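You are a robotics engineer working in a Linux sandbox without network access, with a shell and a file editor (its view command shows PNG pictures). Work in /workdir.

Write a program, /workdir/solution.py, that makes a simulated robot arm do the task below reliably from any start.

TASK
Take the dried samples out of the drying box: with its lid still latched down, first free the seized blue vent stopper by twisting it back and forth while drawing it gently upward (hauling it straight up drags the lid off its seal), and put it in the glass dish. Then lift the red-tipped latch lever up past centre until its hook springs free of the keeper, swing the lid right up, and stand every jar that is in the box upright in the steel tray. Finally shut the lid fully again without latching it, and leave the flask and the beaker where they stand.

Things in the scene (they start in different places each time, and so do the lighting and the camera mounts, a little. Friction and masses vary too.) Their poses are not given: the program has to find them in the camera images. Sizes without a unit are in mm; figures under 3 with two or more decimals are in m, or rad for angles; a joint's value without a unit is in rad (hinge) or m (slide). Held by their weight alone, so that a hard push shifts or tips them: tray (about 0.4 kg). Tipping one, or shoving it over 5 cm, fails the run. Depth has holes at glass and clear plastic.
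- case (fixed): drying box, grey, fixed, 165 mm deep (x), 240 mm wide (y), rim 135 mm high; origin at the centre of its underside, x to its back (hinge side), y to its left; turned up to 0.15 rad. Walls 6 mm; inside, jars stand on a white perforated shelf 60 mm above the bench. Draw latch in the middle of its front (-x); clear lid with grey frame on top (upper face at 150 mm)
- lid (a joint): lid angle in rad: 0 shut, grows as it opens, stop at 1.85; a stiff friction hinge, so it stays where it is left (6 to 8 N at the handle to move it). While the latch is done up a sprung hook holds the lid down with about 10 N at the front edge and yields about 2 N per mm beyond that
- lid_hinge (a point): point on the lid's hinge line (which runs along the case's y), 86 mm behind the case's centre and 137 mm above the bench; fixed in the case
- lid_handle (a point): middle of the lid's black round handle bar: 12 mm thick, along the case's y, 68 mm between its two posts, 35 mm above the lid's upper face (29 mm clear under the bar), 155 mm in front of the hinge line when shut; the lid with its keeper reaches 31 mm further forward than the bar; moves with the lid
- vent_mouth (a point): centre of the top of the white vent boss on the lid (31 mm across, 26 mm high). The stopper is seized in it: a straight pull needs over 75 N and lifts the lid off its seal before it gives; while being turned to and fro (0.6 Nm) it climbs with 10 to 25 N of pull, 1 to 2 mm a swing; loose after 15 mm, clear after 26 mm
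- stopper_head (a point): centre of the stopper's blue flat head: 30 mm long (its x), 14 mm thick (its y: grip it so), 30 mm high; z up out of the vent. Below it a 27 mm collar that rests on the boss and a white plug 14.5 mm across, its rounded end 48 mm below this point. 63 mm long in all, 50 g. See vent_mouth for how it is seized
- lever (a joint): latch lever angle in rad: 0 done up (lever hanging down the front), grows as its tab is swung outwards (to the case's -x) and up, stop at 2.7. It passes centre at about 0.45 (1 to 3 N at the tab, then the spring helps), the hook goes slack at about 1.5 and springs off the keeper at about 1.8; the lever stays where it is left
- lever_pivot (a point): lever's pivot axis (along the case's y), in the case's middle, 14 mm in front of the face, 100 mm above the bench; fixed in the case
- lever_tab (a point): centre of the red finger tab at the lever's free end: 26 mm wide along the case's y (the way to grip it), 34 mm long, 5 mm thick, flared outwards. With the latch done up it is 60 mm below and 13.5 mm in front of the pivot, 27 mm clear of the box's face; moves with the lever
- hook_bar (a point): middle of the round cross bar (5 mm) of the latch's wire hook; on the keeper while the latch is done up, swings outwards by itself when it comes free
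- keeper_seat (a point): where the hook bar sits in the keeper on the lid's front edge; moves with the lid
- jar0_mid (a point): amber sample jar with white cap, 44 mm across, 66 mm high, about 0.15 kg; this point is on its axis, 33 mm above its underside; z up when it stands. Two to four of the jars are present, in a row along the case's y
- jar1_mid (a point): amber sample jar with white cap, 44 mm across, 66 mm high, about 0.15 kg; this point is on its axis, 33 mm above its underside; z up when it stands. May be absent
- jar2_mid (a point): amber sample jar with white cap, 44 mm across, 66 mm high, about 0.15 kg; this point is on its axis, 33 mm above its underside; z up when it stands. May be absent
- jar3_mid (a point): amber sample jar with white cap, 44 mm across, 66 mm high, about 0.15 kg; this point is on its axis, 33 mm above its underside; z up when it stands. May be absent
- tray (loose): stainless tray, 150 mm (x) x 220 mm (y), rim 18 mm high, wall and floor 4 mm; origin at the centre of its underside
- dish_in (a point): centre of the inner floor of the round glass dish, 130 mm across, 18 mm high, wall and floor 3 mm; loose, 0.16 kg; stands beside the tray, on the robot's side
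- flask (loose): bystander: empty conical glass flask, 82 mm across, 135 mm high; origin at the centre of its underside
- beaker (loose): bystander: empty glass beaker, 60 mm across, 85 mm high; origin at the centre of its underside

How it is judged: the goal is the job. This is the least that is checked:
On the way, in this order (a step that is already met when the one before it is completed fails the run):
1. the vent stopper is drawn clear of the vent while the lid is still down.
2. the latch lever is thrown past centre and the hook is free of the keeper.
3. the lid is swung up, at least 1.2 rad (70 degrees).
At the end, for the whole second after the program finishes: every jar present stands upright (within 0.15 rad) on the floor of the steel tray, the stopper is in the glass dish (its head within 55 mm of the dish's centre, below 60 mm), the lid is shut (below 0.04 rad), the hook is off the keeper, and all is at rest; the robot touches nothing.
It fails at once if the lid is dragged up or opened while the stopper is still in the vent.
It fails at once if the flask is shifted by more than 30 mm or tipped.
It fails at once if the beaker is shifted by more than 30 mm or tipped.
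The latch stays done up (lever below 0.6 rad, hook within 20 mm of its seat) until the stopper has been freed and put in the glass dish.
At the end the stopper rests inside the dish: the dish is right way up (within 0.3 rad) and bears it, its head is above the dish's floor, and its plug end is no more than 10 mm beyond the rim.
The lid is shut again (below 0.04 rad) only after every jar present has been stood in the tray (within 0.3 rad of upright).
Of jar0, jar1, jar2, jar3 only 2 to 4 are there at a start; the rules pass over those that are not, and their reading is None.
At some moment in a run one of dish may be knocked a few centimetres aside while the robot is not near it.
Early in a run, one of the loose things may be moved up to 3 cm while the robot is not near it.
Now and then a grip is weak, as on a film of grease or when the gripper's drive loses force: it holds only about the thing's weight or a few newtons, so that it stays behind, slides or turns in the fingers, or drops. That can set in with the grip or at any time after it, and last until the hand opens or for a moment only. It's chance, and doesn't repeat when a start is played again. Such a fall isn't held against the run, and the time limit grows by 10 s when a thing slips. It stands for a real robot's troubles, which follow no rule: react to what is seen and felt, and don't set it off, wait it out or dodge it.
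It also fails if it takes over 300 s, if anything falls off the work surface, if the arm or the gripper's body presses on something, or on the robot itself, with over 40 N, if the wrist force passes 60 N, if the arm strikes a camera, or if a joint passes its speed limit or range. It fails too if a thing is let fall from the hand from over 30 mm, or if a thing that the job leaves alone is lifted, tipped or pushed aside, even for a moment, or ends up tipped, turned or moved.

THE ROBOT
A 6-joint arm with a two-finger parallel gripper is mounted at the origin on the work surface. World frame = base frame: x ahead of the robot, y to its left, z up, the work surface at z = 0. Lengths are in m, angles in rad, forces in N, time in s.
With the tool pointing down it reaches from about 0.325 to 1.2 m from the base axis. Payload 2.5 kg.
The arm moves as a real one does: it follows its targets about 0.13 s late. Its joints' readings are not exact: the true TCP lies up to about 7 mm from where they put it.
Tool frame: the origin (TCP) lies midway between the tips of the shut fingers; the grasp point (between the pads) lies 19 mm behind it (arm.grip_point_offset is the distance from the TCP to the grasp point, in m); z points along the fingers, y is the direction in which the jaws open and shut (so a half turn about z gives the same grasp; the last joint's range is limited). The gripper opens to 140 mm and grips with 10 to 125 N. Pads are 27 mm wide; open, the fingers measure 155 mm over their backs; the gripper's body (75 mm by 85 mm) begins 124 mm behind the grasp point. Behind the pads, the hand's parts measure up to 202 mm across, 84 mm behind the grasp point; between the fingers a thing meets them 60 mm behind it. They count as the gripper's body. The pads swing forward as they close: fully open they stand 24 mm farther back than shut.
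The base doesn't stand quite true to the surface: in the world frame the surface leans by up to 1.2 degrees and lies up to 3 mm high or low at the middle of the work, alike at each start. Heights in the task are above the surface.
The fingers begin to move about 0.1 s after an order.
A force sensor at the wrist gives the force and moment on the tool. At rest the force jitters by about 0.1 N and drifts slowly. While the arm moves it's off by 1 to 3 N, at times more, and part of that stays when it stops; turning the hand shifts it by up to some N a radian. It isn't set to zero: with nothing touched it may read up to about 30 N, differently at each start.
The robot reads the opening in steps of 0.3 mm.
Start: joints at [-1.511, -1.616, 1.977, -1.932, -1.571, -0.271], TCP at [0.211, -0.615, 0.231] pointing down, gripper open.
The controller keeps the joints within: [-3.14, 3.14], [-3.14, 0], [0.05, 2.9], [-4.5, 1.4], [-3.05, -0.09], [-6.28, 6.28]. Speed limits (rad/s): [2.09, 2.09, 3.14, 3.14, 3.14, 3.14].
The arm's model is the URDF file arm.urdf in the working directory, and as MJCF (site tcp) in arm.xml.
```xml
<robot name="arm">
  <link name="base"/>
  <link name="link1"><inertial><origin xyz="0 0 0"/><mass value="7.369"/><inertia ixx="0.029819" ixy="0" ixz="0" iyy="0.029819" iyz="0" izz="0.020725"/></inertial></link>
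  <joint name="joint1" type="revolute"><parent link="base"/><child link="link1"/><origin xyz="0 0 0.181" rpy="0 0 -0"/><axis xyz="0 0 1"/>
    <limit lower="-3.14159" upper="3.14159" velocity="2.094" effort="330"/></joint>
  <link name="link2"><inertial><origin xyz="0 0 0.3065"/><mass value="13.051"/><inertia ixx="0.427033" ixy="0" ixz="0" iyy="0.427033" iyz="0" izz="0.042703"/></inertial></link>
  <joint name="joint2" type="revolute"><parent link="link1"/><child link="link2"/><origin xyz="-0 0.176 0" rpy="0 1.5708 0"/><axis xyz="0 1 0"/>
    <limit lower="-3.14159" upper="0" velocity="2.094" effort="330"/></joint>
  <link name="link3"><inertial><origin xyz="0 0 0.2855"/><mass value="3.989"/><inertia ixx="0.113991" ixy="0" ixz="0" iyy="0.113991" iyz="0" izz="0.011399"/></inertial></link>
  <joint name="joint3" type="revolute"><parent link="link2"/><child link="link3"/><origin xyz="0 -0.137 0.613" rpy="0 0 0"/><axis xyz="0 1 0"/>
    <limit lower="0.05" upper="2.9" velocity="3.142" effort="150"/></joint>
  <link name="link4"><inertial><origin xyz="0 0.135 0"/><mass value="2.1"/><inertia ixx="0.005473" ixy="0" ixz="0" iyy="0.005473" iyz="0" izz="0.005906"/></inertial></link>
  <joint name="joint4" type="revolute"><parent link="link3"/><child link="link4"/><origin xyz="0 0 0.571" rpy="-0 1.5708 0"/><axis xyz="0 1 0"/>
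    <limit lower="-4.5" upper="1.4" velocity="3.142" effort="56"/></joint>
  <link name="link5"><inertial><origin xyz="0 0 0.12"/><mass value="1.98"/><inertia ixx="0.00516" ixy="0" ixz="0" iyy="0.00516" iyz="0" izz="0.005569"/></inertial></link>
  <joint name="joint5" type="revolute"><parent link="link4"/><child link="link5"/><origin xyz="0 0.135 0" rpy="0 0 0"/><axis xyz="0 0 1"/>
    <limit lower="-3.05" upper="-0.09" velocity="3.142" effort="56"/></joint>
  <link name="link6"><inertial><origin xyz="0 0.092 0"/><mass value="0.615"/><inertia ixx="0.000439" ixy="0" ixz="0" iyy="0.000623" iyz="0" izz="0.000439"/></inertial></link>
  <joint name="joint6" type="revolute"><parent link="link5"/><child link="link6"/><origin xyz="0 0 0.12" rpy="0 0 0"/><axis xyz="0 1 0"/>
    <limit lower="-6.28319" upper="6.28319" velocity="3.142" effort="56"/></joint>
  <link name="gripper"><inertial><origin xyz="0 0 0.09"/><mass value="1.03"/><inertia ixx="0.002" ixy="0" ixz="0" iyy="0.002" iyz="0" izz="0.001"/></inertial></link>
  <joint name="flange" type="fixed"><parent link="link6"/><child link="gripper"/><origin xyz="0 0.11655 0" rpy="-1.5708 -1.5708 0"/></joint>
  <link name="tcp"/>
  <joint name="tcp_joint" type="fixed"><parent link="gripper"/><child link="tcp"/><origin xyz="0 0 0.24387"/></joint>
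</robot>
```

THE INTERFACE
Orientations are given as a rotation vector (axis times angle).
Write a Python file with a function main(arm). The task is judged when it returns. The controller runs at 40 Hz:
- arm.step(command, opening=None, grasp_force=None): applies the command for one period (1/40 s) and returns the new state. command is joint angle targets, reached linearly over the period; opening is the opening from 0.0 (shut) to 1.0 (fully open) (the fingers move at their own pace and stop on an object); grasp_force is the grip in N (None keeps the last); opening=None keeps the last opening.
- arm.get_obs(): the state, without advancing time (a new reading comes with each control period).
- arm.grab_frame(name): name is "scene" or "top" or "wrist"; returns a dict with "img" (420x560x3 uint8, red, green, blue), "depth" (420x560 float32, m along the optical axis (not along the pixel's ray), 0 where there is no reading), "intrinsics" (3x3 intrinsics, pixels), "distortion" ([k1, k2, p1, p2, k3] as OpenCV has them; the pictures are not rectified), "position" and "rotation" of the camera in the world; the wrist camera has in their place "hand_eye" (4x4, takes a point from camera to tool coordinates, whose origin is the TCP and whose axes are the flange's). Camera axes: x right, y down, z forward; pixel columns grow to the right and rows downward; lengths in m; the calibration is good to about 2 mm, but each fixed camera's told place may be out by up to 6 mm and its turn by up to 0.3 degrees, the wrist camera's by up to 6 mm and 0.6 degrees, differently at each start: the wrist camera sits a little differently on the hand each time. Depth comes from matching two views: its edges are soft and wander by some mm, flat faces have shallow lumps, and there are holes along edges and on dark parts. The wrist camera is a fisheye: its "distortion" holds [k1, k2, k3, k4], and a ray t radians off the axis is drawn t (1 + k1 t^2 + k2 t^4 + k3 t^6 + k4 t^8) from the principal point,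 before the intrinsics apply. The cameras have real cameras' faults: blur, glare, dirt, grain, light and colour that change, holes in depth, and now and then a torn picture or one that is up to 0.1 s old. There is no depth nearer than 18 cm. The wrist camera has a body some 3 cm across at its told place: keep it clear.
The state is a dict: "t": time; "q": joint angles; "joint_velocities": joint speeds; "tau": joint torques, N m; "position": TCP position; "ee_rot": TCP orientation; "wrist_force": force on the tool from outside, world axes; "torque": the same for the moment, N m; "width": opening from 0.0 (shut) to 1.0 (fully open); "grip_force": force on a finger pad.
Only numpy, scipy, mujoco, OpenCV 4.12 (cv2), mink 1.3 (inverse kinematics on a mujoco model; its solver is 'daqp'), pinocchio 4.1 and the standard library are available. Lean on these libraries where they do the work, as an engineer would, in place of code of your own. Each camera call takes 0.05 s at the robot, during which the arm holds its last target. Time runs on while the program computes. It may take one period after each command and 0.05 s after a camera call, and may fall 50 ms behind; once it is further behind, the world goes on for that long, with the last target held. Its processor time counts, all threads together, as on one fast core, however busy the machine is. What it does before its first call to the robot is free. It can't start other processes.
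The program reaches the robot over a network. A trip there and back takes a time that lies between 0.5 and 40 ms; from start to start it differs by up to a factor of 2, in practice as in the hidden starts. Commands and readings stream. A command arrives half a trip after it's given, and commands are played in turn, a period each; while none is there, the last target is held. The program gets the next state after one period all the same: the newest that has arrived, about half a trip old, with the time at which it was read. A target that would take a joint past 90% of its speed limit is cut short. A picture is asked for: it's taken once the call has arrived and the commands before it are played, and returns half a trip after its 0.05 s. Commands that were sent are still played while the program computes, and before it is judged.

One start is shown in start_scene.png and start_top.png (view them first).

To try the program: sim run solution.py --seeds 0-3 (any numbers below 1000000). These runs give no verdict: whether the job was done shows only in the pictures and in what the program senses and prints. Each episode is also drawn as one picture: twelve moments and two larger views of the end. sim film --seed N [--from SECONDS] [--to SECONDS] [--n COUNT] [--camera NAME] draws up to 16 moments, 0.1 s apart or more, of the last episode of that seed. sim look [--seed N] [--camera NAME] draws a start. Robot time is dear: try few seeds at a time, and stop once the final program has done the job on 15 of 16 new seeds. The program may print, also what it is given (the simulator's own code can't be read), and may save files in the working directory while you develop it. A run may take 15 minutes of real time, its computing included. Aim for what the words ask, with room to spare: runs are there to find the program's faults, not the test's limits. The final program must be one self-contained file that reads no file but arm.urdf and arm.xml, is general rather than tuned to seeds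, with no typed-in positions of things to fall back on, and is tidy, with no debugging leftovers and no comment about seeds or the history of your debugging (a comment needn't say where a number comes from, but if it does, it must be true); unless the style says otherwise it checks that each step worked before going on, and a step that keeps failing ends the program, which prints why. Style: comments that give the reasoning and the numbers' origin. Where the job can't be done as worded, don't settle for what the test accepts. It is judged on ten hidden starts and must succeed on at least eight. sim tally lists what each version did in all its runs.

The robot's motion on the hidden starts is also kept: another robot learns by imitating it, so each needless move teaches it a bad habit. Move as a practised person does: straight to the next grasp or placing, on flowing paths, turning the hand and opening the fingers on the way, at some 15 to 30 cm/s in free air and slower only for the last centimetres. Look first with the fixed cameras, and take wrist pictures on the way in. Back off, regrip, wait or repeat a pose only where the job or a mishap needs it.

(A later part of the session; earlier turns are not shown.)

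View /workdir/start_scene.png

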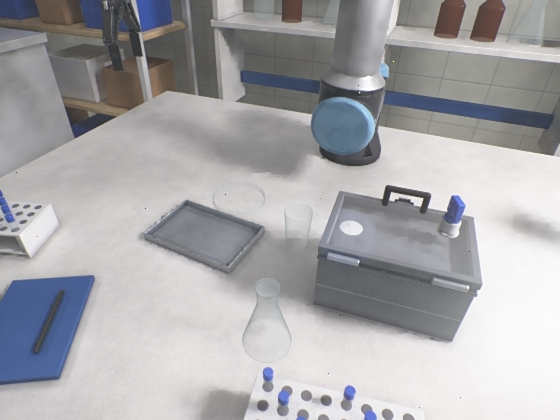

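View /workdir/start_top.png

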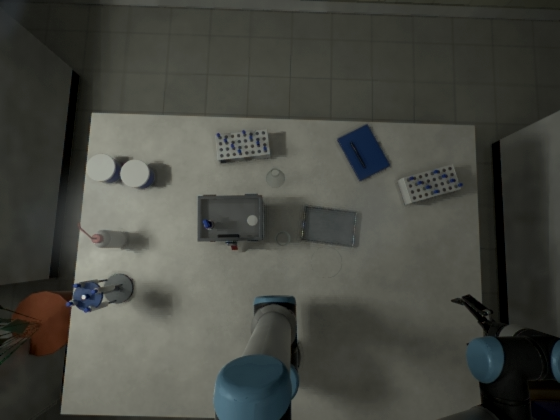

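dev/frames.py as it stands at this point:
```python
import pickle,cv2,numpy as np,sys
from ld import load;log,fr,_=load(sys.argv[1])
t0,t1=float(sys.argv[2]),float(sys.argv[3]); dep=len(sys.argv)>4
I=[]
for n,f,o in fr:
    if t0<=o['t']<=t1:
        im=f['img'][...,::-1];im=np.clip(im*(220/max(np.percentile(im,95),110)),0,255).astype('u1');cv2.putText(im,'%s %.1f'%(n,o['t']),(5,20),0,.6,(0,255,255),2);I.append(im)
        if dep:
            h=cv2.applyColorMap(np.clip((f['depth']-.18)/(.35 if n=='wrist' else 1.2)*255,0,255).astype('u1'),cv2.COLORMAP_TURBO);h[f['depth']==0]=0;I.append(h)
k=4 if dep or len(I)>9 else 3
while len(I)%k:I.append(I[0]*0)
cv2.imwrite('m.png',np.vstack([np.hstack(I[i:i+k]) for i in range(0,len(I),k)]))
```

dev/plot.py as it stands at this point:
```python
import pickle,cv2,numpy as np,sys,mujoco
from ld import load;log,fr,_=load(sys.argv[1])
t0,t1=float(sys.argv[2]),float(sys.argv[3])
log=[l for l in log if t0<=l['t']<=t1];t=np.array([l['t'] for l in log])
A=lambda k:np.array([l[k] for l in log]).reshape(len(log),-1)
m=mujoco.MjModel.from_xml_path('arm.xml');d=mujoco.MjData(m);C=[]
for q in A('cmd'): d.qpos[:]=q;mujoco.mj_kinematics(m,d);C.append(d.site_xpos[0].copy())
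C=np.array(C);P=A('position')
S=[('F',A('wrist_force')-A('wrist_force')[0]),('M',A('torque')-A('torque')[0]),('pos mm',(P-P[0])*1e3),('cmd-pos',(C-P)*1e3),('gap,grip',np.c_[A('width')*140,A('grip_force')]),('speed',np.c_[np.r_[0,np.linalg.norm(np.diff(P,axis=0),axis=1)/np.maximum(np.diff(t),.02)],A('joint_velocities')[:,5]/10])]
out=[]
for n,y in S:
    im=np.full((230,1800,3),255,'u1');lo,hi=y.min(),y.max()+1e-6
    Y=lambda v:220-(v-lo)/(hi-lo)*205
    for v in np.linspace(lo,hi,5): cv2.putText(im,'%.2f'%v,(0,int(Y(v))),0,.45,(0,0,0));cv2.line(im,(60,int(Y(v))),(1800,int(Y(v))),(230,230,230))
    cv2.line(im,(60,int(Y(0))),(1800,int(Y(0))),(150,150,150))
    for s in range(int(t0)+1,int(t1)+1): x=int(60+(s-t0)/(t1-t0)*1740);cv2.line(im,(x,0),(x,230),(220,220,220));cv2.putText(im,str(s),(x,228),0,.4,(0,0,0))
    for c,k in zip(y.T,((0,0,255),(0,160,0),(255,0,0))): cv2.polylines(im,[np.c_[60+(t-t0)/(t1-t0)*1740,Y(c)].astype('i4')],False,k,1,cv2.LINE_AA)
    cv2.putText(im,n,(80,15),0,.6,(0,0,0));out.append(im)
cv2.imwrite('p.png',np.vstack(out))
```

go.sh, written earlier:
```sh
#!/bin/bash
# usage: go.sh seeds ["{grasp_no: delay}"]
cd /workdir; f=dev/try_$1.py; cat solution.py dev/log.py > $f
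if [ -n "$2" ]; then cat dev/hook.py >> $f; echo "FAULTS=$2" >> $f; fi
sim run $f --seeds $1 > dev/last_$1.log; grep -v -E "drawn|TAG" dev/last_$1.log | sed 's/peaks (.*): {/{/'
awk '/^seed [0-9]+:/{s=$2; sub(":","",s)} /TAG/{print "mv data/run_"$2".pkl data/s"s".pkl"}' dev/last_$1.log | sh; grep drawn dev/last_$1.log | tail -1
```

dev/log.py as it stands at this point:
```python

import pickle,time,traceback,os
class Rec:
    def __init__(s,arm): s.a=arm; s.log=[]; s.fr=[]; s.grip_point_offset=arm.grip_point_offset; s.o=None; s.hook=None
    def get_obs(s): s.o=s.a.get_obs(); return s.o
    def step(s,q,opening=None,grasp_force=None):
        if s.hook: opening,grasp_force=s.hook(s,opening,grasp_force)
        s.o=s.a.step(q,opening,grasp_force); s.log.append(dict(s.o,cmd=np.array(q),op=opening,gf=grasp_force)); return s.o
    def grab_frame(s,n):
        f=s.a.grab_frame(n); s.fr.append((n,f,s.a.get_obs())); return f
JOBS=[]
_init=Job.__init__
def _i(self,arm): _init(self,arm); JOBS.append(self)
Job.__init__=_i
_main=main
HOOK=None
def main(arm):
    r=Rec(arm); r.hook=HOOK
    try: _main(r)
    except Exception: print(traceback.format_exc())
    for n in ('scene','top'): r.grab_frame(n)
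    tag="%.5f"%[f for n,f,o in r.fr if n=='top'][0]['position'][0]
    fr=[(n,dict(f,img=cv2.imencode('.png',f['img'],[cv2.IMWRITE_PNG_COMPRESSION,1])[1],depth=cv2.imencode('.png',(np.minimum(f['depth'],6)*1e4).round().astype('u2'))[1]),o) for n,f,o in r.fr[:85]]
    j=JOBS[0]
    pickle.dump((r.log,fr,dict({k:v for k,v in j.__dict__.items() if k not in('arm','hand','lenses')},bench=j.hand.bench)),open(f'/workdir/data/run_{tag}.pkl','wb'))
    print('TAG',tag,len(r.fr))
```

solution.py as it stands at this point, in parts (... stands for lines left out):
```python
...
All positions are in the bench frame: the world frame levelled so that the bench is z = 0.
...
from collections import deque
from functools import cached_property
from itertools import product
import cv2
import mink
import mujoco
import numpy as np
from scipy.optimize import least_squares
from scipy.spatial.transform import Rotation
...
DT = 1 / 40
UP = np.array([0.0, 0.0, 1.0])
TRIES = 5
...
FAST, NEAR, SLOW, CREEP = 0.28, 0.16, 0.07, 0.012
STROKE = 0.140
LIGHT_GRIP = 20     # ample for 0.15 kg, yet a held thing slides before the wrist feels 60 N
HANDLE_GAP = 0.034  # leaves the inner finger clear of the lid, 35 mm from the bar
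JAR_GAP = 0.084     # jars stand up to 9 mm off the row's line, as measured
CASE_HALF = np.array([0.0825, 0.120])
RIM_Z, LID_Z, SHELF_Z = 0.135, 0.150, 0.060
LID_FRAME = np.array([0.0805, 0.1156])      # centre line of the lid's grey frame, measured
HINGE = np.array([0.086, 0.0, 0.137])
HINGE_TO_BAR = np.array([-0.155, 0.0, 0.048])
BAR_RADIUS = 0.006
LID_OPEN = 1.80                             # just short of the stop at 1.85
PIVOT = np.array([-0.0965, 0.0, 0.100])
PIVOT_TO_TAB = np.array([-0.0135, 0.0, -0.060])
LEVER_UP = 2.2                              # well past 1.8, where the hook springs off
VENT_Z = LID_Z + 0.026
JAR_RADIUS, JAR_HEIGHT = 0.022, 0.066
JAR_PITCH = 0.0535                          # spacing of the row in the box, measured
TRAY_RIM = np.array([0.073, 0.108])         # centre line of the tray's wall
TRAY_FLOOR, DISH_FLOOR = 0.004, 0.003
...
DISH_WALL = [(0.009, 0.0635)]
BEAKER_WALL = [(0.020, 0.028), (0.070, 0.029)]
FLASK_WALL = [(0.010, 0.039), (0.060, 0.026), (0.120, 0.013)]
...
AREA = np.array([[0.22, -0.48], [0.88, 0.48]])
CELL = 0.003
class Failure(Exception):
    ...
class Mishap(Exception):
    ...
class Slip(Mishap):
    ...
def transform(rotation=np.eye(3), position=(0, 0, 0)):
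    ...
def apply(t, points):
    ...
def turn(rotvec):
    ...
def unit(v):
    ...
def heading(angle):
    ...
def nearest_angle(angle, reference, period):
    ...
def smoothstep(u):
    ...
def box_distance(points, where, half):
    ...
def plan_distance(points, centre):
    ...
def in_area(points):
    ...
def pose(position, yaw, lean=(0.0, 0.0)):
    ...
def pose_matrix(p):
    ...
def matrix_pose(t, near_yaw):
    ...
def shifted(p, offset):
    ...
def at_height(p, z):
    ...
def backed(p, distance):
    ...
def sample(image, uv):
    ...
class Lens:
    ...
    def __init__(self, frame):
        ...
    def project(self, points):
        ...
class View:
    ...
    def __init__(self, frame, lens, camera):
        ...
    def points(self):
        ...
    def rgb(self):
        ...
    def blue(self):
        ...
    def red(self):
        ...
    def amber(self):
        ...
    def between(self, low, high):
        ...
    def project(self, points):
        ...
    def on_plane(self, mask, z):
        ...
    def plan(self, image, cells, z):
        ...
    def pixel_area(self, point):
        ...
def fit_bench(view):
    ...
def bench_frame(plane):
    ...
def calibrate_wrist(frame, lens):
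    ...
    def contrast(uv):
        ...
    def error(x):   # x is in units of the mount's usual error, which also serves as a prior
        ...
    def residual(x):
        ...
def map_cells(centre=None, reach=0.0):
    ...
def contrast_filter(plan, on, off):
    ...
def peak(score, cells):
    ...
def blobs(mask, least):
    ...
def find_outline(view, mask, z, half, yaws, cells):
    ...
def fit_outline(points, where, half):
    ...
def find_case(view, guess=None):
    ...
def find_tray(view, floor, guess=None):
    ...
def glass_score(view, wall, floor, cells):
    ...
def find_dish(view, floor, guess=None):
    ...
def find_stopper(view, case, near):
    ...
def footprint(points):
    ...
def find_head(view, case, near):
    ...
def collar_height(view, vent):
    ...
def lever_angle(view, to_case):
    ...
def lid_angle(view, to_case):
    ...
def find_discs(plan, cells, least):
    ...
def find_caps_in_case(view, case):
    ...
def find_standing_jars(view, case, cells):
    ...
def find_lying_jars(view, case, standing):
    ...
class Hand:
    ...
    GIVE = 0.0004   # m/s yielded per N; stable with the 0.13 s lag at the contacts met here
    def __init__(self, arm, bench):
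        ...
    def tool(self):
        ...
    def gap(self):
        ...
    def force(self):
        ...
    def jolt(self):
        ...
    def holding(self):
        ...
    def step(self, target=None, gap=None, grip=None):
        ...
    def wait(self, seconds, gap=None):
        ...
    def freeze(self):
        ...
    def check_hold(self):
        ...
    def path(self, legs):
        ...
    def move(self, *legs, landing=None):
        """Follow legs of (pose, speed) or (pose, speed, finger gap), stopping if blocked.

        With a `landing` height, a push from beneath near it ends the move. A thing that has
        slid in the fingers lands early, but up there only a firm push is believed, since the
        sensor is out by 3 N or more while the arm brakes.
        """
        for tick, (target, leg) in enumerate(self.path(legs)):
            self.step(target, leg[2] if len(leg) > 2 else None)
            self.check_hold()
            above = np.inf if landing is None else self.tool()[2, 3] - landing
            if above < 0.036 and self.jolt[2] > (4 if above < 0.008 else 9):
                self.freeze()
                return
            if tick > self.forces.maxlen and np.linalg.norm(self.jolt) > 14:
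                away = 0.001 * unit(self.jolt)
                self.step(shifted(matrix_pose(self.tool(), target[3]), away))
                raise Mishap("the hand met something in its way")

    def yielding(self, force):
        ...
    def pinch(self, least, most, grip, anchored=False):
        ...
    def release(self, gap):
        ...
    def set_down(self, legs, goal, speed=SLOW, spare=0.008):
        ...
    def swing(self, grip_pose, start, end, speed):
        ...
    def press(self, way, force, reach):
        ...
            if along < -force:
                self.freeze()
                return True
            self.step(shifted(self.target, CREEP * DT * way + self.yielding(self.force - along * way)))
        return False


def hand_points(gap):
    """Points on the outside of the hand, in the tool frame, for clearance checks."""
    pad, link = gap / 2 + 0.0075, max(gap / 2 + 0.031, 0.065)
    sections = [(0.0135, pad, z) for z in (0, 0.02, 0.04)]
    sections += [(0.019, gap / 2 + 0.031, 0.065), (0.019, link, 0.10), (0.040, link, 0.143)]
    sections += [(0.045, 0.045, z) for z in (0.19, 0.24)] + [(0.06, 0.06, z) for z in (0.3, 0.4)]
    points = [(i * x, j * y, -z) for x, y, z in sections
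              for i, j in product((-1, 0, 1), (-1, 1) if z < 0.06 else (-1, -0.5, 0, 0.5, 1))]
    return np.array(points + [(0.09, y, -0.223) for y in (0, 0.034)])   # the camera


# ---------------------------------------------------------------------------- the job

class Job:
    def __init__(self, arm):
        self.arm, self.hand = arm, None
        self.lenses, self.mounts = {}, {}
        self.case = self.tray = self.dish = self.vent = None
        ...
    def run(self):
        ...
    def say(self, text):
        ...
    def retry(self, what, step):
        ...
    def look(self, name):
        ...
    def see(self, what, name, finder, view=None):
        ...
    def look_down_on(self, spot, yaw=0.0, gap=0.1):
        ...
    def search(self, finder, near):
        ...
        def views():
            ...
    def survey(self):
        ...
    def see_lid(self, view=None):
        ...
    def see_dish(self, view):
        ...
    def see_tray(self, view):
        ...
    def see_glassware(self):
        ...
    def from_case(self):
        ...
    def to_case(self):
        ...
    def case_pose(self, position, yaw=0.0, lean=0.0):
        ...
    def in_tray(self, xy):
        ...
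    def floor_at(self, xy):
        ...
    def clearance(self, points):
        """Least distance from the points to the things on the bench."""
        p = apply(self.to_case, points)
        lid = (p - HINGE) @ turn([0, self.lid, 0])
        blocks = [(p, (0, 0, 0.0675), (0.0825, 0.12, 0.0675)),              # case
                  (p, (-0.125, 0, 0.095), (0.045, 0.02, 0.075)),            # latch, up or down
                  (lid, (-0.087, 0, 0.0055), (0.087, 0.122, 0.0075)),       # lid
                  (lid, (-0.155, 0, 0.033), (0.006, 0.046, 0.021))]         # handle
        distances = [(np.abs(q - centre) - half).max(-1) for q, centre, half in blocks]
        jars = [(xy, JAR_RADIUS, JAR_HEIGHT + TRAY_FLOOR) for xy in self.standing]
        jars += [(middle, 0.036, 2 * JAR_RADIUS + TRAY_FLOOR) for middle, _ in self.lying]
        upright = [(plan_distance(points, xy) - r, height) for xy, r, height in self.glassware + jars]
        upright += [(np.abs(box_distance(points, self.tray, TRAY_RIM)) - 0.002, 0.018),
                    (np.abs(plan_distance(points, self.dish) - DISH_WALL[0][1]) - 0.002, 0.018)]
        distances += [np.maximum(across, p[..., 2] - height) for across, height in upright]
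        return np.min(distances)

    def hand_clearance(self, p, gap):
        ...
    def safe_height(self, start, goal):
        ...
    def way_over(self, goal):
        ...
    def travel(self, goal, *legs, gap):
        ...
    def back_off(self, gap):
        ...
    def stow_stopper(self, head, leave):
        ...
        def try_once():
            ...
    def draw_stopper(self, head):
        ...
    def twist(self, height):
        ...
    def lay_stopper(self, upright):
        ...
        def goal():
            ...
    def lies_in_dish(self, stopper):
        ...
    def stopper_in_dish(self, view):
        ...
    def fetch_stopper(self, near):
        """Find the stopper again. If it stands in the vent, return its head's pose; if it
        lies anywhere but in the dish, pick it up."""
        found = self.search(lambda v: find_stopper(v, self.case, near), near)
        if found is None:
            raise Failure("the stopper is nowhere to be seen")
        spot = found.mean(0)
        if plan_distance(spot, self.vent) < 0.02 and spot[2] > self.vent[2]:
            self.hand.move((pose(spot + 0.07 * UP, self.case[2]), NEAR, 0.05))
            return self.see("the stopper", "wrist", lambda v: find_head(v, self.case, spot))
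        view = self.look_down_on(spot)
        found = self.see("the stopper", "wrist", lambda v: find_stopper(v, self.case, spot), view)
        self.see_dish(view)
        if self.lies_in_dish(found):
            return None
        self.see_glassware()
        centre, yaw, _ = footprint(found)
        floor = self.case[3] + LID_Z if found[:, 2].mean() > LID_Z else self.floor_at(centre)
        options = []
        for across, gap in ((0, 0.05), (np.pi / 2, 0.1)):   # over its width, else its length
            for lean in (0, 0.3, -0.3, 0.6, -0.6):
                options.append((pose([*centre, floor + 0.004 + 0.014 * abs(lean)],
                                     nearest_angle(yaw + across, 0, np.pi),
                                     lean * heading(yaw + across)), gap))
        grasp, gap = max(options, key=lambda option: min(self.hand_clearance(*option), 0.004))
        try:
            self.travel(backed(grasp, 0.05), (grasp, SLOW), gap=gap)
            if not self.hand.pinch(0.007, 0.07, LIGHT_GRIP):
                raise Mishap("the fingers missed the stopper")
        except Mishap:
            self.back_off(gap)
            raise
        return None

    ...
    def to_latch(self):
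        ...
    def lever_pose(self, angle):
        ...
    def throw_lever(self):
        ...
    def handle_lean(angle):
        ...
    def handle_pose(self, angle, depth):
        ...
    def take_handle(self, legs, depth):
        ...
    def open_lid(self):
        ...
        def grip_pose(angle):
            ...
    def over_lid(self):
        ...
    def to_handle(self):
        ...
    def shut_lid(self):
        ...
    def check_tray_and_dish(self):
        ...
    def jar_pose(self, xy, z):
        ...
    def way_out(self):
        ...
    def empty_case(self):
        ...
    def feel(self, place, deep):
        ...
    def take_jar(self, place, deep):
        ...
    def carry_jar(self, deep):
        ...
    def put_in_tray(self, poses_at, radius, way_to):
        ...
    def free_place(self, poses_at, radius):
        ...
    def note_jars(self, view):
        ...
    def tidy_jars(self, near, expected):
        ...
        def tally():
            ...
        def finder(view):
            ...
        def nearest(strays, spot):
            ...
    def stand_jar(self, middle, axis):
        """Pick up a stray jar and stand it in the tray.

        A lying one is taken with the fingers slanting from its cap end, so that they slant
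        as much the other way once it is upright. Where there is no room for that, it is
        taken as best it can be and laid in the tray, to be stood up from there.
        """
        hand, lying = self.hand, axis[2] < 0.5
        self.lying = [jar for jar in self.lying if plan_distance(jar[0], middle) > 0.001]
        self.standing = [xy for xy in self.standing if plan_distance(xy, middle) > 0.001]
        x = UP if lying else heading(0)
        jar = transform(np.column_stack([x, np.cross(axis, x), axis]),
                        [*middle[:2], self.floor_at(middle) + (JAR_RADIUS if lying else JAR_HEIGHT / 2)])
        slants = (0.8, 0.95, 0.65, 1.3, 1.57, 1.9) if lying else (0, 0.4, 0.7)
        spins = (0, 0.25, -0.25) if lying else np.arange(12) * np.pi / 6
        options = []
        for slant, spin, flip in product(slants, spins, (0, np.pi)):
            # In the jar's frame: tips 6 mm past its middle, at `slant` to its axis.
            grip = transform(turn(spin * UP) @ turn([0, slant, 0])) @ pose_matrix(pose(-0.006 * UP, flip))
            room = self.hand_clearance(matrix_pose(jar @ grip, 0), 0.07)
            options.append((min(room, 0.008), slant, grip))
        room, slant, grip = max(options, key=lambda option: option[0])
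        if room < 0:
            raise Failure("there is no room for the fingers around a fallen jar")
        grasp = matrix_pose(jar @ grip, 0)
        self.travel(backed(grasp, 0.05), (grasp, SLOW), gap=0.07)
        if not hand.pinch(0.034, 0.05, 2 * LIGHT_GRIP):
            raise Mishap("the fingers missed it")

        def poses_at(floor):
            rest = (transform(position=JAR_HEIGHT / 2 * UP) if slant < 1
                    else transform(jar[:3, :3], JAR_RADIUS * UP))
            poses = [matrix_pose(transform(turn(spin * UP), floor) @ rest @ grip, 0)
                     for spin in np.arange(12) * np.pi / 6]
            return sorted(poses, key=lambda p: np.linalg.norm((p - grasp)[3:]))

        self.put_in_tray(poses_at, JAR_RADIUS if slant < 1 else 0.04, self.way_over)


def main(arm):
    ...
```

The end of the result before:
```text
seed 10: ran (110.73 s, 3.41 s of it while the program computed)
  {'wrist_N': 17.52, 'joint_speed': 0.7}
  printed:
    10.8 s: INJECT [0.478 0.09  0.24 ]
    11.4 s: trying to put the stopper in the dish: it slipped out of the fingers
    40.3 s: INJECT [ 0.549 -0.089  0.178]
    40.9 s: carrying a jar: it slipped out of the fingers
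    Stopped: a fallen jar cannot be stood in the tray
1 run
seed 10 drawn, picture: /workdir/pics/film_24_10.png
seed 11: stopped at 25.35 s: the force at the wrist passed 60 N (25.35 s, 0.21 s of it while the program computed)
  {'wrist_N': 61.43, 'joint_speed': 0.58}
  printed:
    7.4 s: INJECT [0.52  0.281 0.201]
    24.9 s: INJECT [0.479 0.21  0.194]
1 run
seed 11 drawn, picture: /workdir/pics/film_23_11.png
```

```bash
cd /workdir; python dev/frames.py 10 41 62; sim film --seed 11 --from 24.5 --to 25.4 --n 8
```

View /workdir/pics/film_24_10.png

View /workdir/m.png

```text
picture: /workdir/pics/part_2_11.png
```

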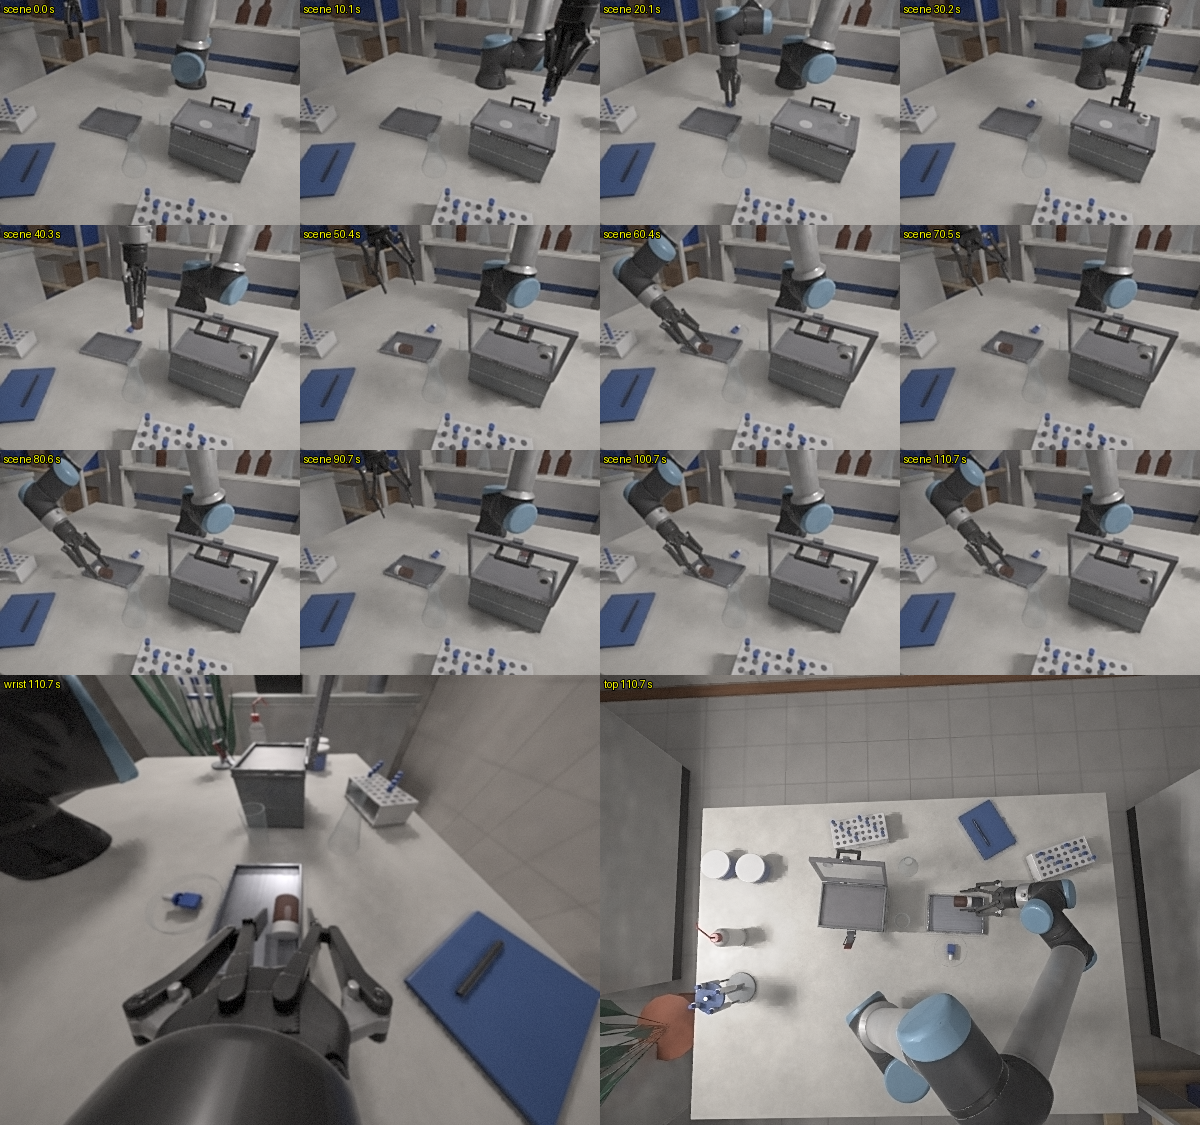

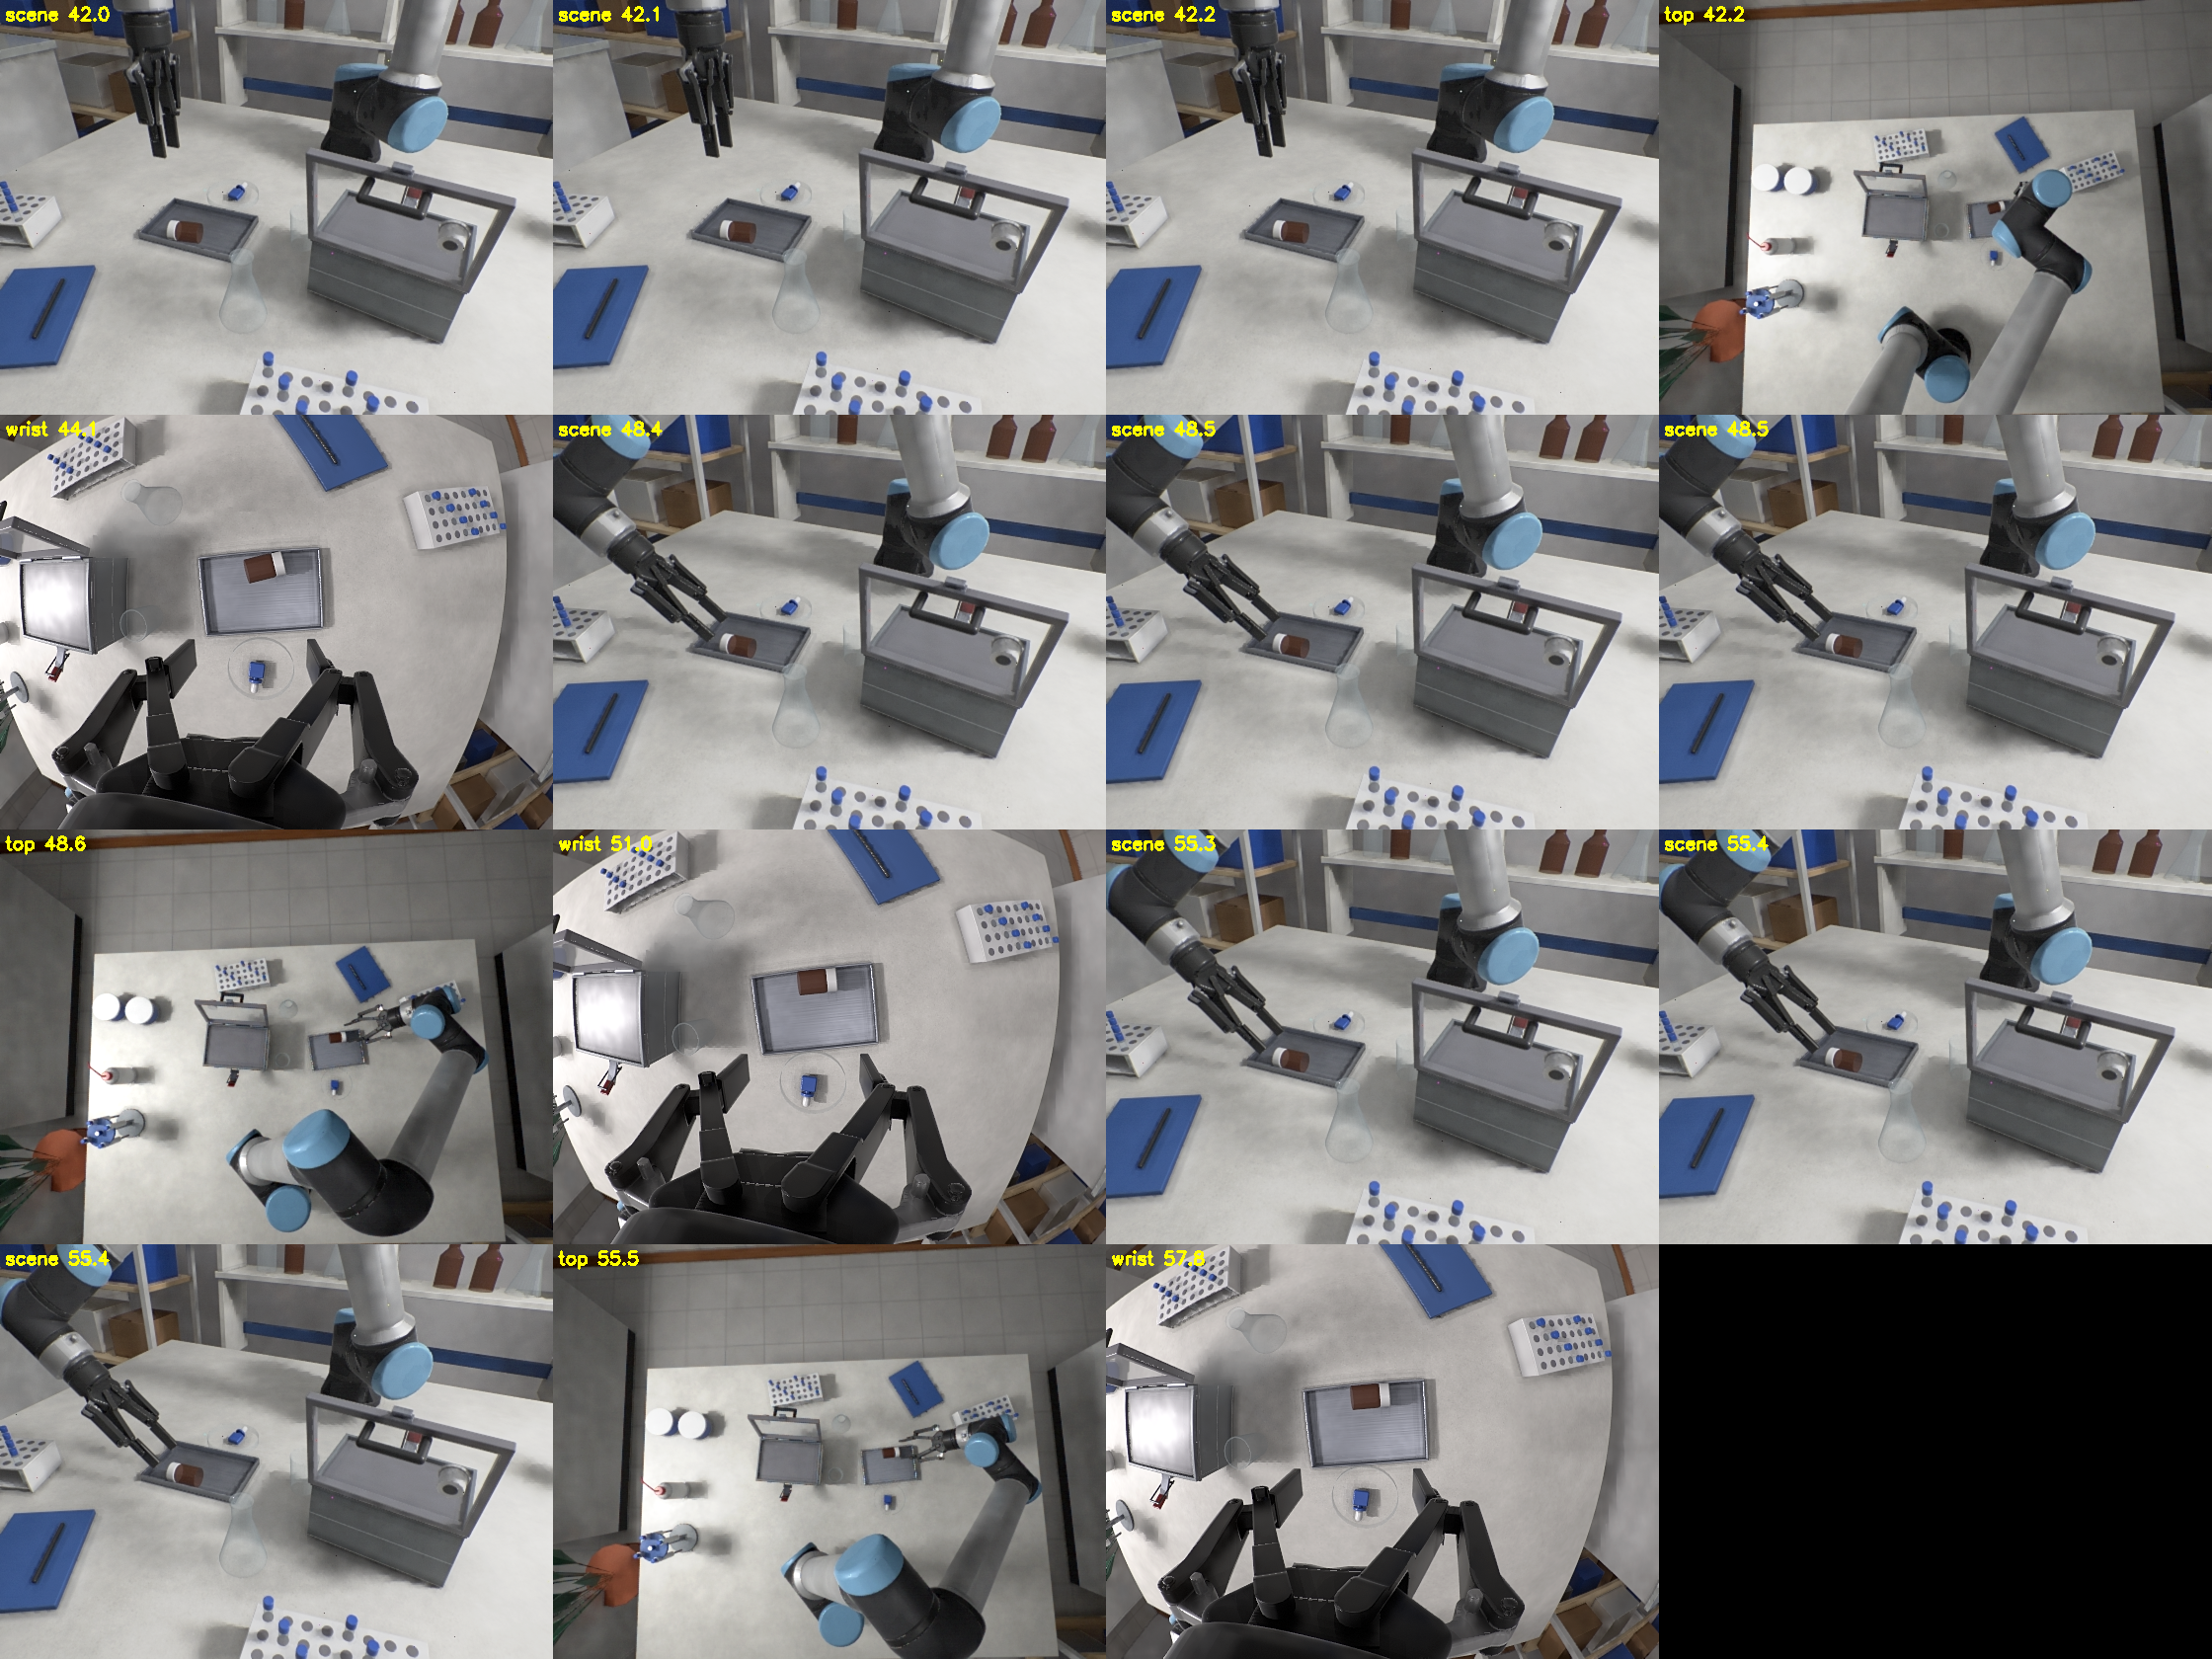

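```bash
cd /workdir; cat dev/last_10.log | head -20; python dev/plot.py 10 43 56; sim film --seed 10 --from 45 --to 48.5 --n 8
```

View /workdir/p.png

View /workdir/pics/part_2_11.png

```text
seed 10: ran (110.73 s, 3.41 s of it while the program computed)
  peaks (forces smoothed over 0.04 s; joint_speed as a share of its limit): {'wrist_N': 17.52, 'joint_speed': 0.7}
  printed:
    10.8 s: INJECT [0.478 0.09  0.24 ]
    11.4 s: trying to put the stopper in the dish: it slipped out of the fingers
    40.3 s: INJECT [ 0.549 -0.089  0.178]
    40.9 s: carrying a jar: it slipped out of the fingers
    Stopped: a fallen jar cannot be stood in the tray
    TAG 0.45085 68
seed 10 drawn, picture: /workdir/pics/film_24_10.png
1 run
picture: /workdir/pics/part_3_10.png
```

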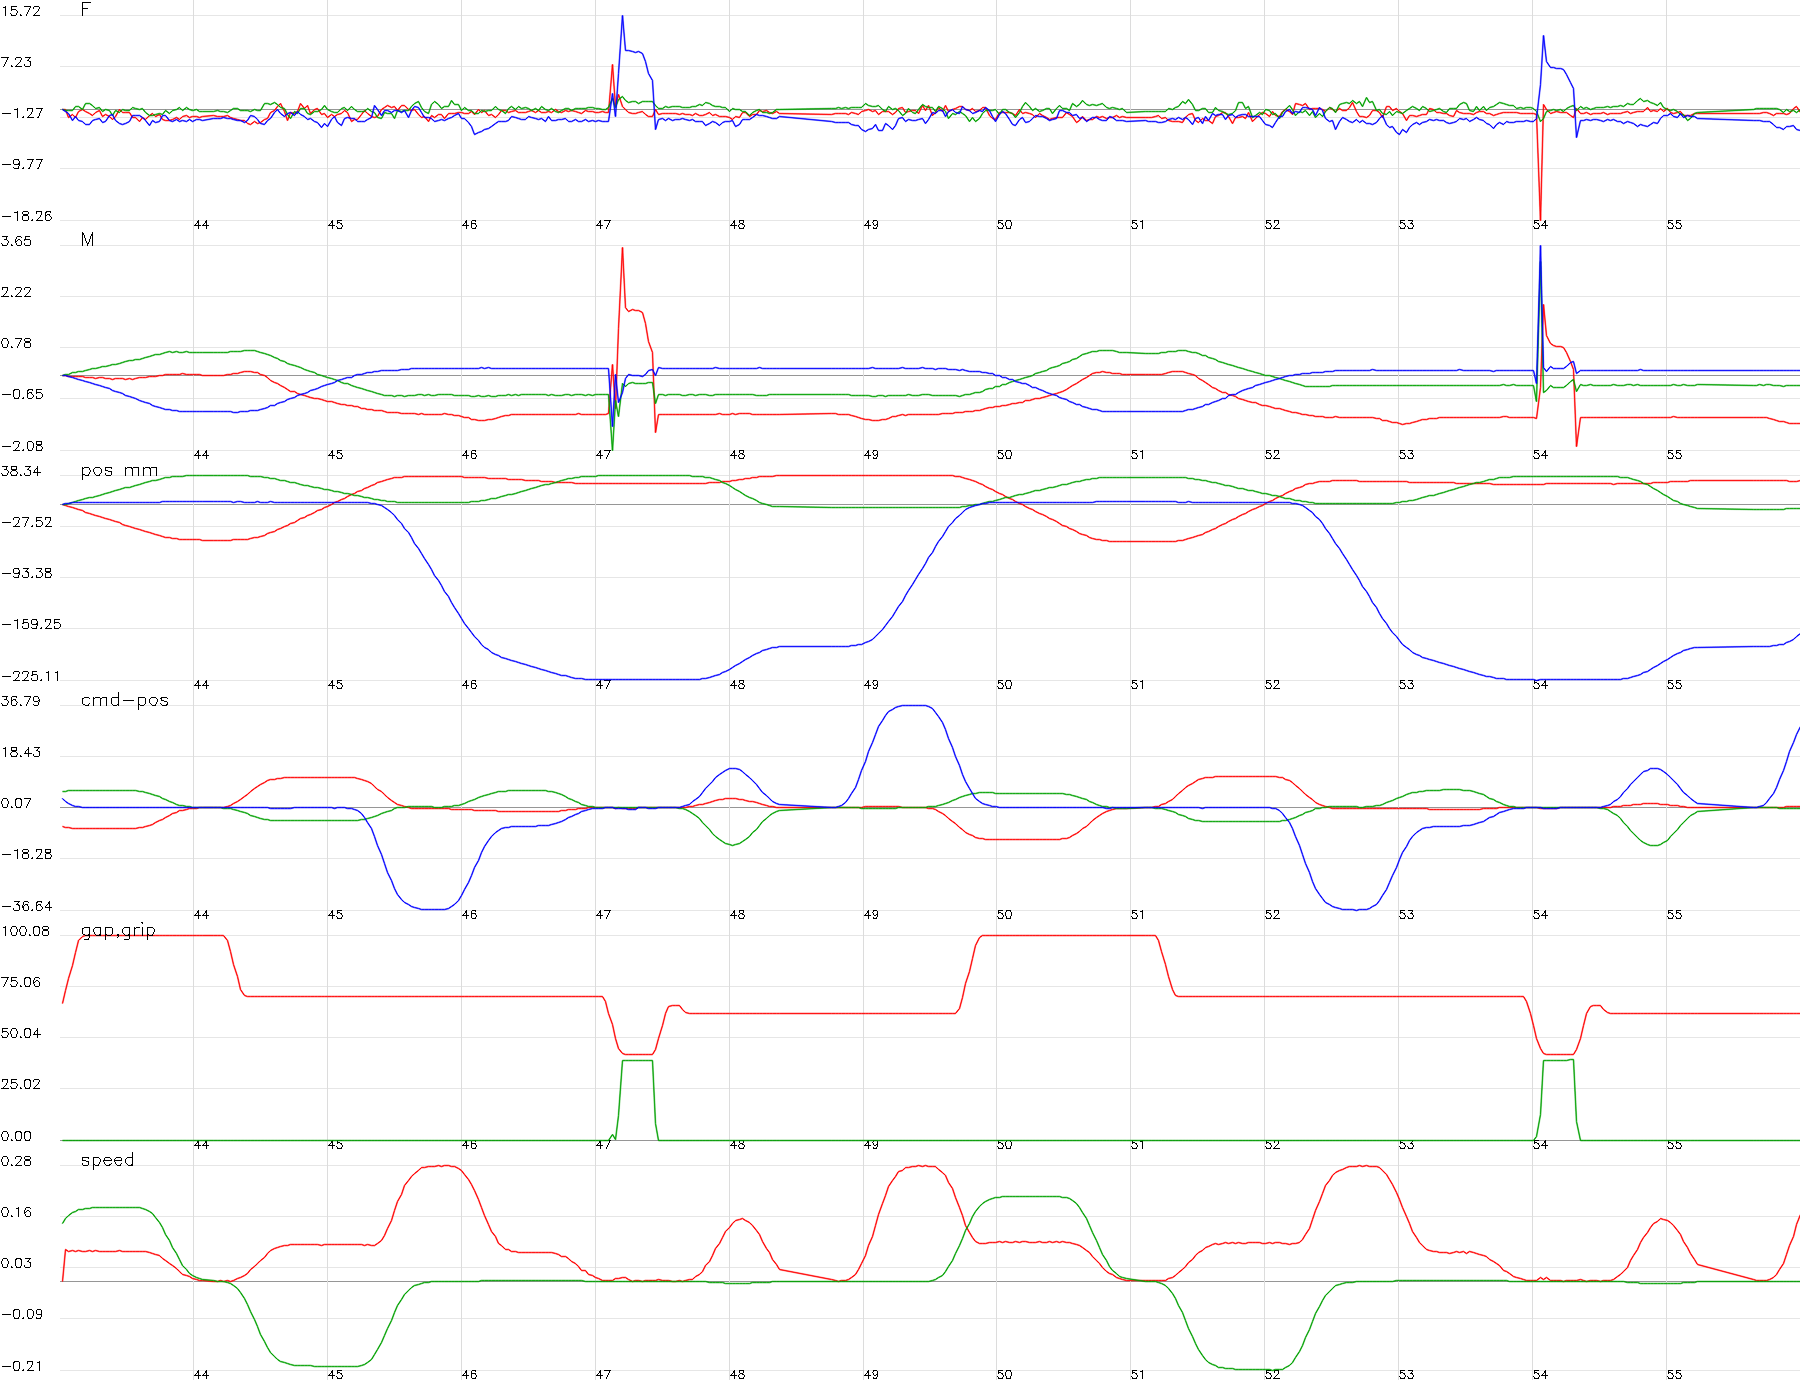

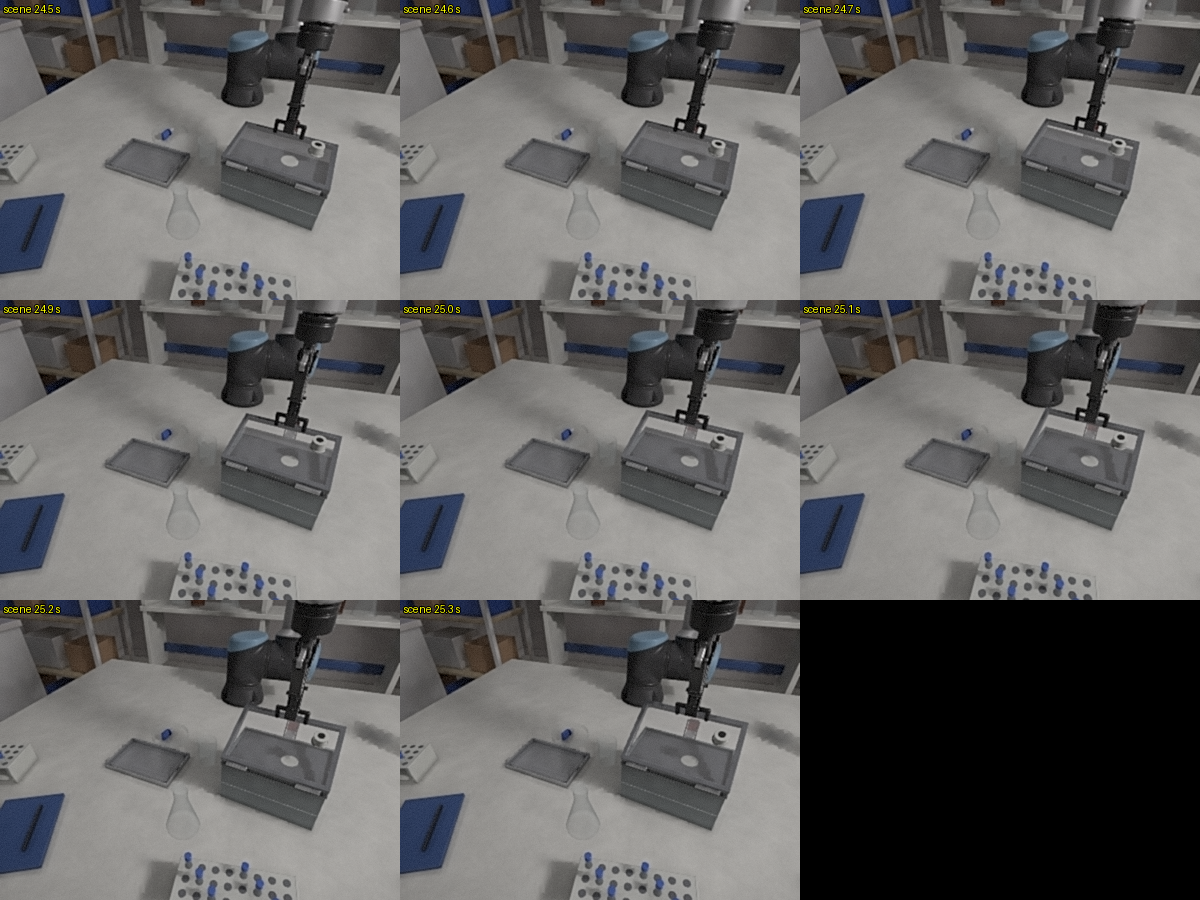

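```bash
cd /workdir; python - <<'E'
s=open('solution.py').read()
def rep(a,b,new):
    global s
    i=s.index(a); j=s.index(b,i); s=s[:i]+new+s[j:]
def sub(a,b):
    global s
    assert a in s,a; s=s.replace(a,b)
sub("above = np.inf if landing is None else self.tool()[2, 3] - landing\n            if above < 0.036 and self.jolt[2] > (4 if above < 0.008 else 9):",
"""if tick < self.forces.maxlen:       # the jolt still holds what came before the move
                continue
            above = np.inf if landing is None else self.tool()[2, 3] - landing
            if self.velocity[2] < 0 and above < 0.036 and self.jolt[2] > (4 if above < 0.008 else 9):""")
sub("if tick > self.forces.maxlen and np.linalg.norm(self.jolt) > 14:","if np.linalg.norm(self.jolt) > 14:")
rep("def hand_points","# ----",'''def hand_points(gap):
    """Points on the outside of the hand, in the tool frame, for clearance checks.
    The fingertips are included all the way from this gap to a jar's width."""
    pad, link = gap / 2 + 0.0075, gap / 2 + 0.031
    tips = np.linspace(min(gap / 2, JAR_RADIUS), pad, 6)
    points = list(product((-0.0135, 0, 0.0135), np.r_[tips, -tips], (0, -0.012, -0.025, -0.045)))
    for x, y, z in ((0.019, link, 0.065), (0.019, max(link, 0.065), 0.10), (0.04, 0.075, 0.143),
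                    (0.045, 0.045, 0.19), (0.045, 0.045, 0.24), (0.06, 0.06, 0.3), (0.06, 0.06, 0.4)):
        points += product((-x, 0, x), np.linspace(-y, y, 5), [-z])
    return np.array(points + [(0.09, y, -0.223) for y in (0, 0.034)])       # the camera


''')
sub('''        distances += [np.maximum(across, p[..., 2] - height) for across, height in upright]
''','''        distances += [np.maximum(across, p[..., 2] - height) for across, height in upright]
''')
rep("        options = []\n        for slant","        grasp = matrix_pose(jar @ grip, 0)",'''        best, most = None, 0.0
        for slant, spin, depth, flip in product(slants, spins, (0.006, -0.006), (0, np.pi)):
            # In the jar's frame: tips `depth` past its middle, at `slant` to its axis.
            grip = transform(turn(spin * UP) @ turn([0, slant, 0])) @ pose_matrix(pose(-depth * UP, flip))
            room = self.hand_clearance(matrix_pose(jar @ grip, 0), 0.07)
            if room > most and (depth > 0 or slant < 1):
                best, most = (slant, grip), room + 0.001
            if most > (0.008 if slant == slants[0] else 0.003):
                break
        if best is None:
            raise Failure("there is no room for the fingers around a fallen jar")
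        slant, grip = best
''')
open('solution.py','w').write(s)
s=open('dev/log.py').read()
s=s.replace("gf=grasp_force)); return s.o","""gf=grasp_force))
        F=s.o['wrist_force']-s.log[0]['wrist_force']
        if np.linalg.norm(F)>38 and not hasattr(s,'told'):
            s.told=1
            for l in s.log[-22:]: print('   %.2f'%l['t'],(l['wrist_force']-s.log[0]['wrist_force']).round(0),round(l['width']*140,1),round(l['grip_force']),(l['position']*1e3).round(1),flush=True)
        return s.o""")
open('dev/log.py','w').write(s)
E
dev/go.sh 10 "{4:1.9}" > a.log & dev/go.sh 11 "{3:0.9,5:1.0,7:2.3}" > b.log; wait; cat a.log b.log
```

```text
seed 10: ran (73.23 s, 0.71 s of it while the program computed)
  {'wrist_N': 21.2, 'joint_speed': 0.72}
  printed:
    34.5 s: INJECT [ 0.549 -0.089  0.178]
    35.1 s: carrying a jar: it slipped out of the fingers
    71.4 s: done: 3 jars in the tray, stopper in the dish, lid shut
1 run
seed 10 drawn, picture: /workdir/pics/film_25_10.png
seed 11: stopped at 25.30 s: the force at the wrist passed 60 N (25.3 s, 0.16 s of it while the program computed)
  {'wrist_N': 61.44, 'joint_speed': 0.58}
  printed:
    24.9 s: INJECT [0.48  0.21  0.197]
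       24.68 [-12.   1.  -4.] 10.3 32 [475.3 210.8 181.9]
       24.70 [-13.   0.  -4.] 10.3 32 [475.8 210.8 183.7]
       24.73 [-15.  -0.  -3.] 10.3 32 [476.4 210.7 185.6]
       24.75 [-14.  -0.  -2.] 10.3 32 [477.  210.6 187.6]
       24.77 [-14.   0.  -1.] 10.3 32 [477.8 210.5 189.8]
       24.80 [-14.  -0.  -2.] 10.3 32 [478.5 210.4 192. ]
       24.82 [-14.  -0.  -2.] 10.3 32 [479.4 210.3 194.4]
       24.85 [-14.  -1.  -2.] 10.3 32 [480.3 210.1 196.8]
       24.88 [-13.   0.  -3.] 10.3 32 [481.4 210.  199.3]
       24.90 [-11.   1.  -3.] 10.3 32 [482.5 209.8 202. ]
       24.93 [-11.   1.  -3.] 10.3 32 [483.7 209.7 204.6]
       24.95 [-10.   1.  -4.] 10.3 32 [485.  209.5 207.3]
       24.98 [-5.  1. -3.] 12.5 1 [486.4 209.3 210. ]
       25.00 [-7.  1. -3.] 16.4 4 [488.3 209.  213. ]
       25.02 [-6.  2. -5.] 17.2 3 [489.9 208.8 215.8]
       25.05 [-7.  2. -6.] 17.2 3 [491.5 208.6 218.6]
       25.07 [-6.  2. -5.] 17.2 3 [493.2 208.4 221.3]
       25.10 [-7.  1. -5.] 17.2 3 [495.1 208.1 224.1]
       25.12 [-8.  2. -4.] 17.2 3 [497.  207.9 227. ]
       25.15 [-8.  1. -3.] 17.2 4 [499.1 207.6 229.7]
       25.18 [-29.   3.  17.] 15.3 16 [501.2 207.3 232.5]
       25.20 [-45.   3.  30.] 12.8 24 [502.7 207.1 235.3]
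1 run
seed 11 drawn, picture: /workdir/pics/film_26_11.png
```

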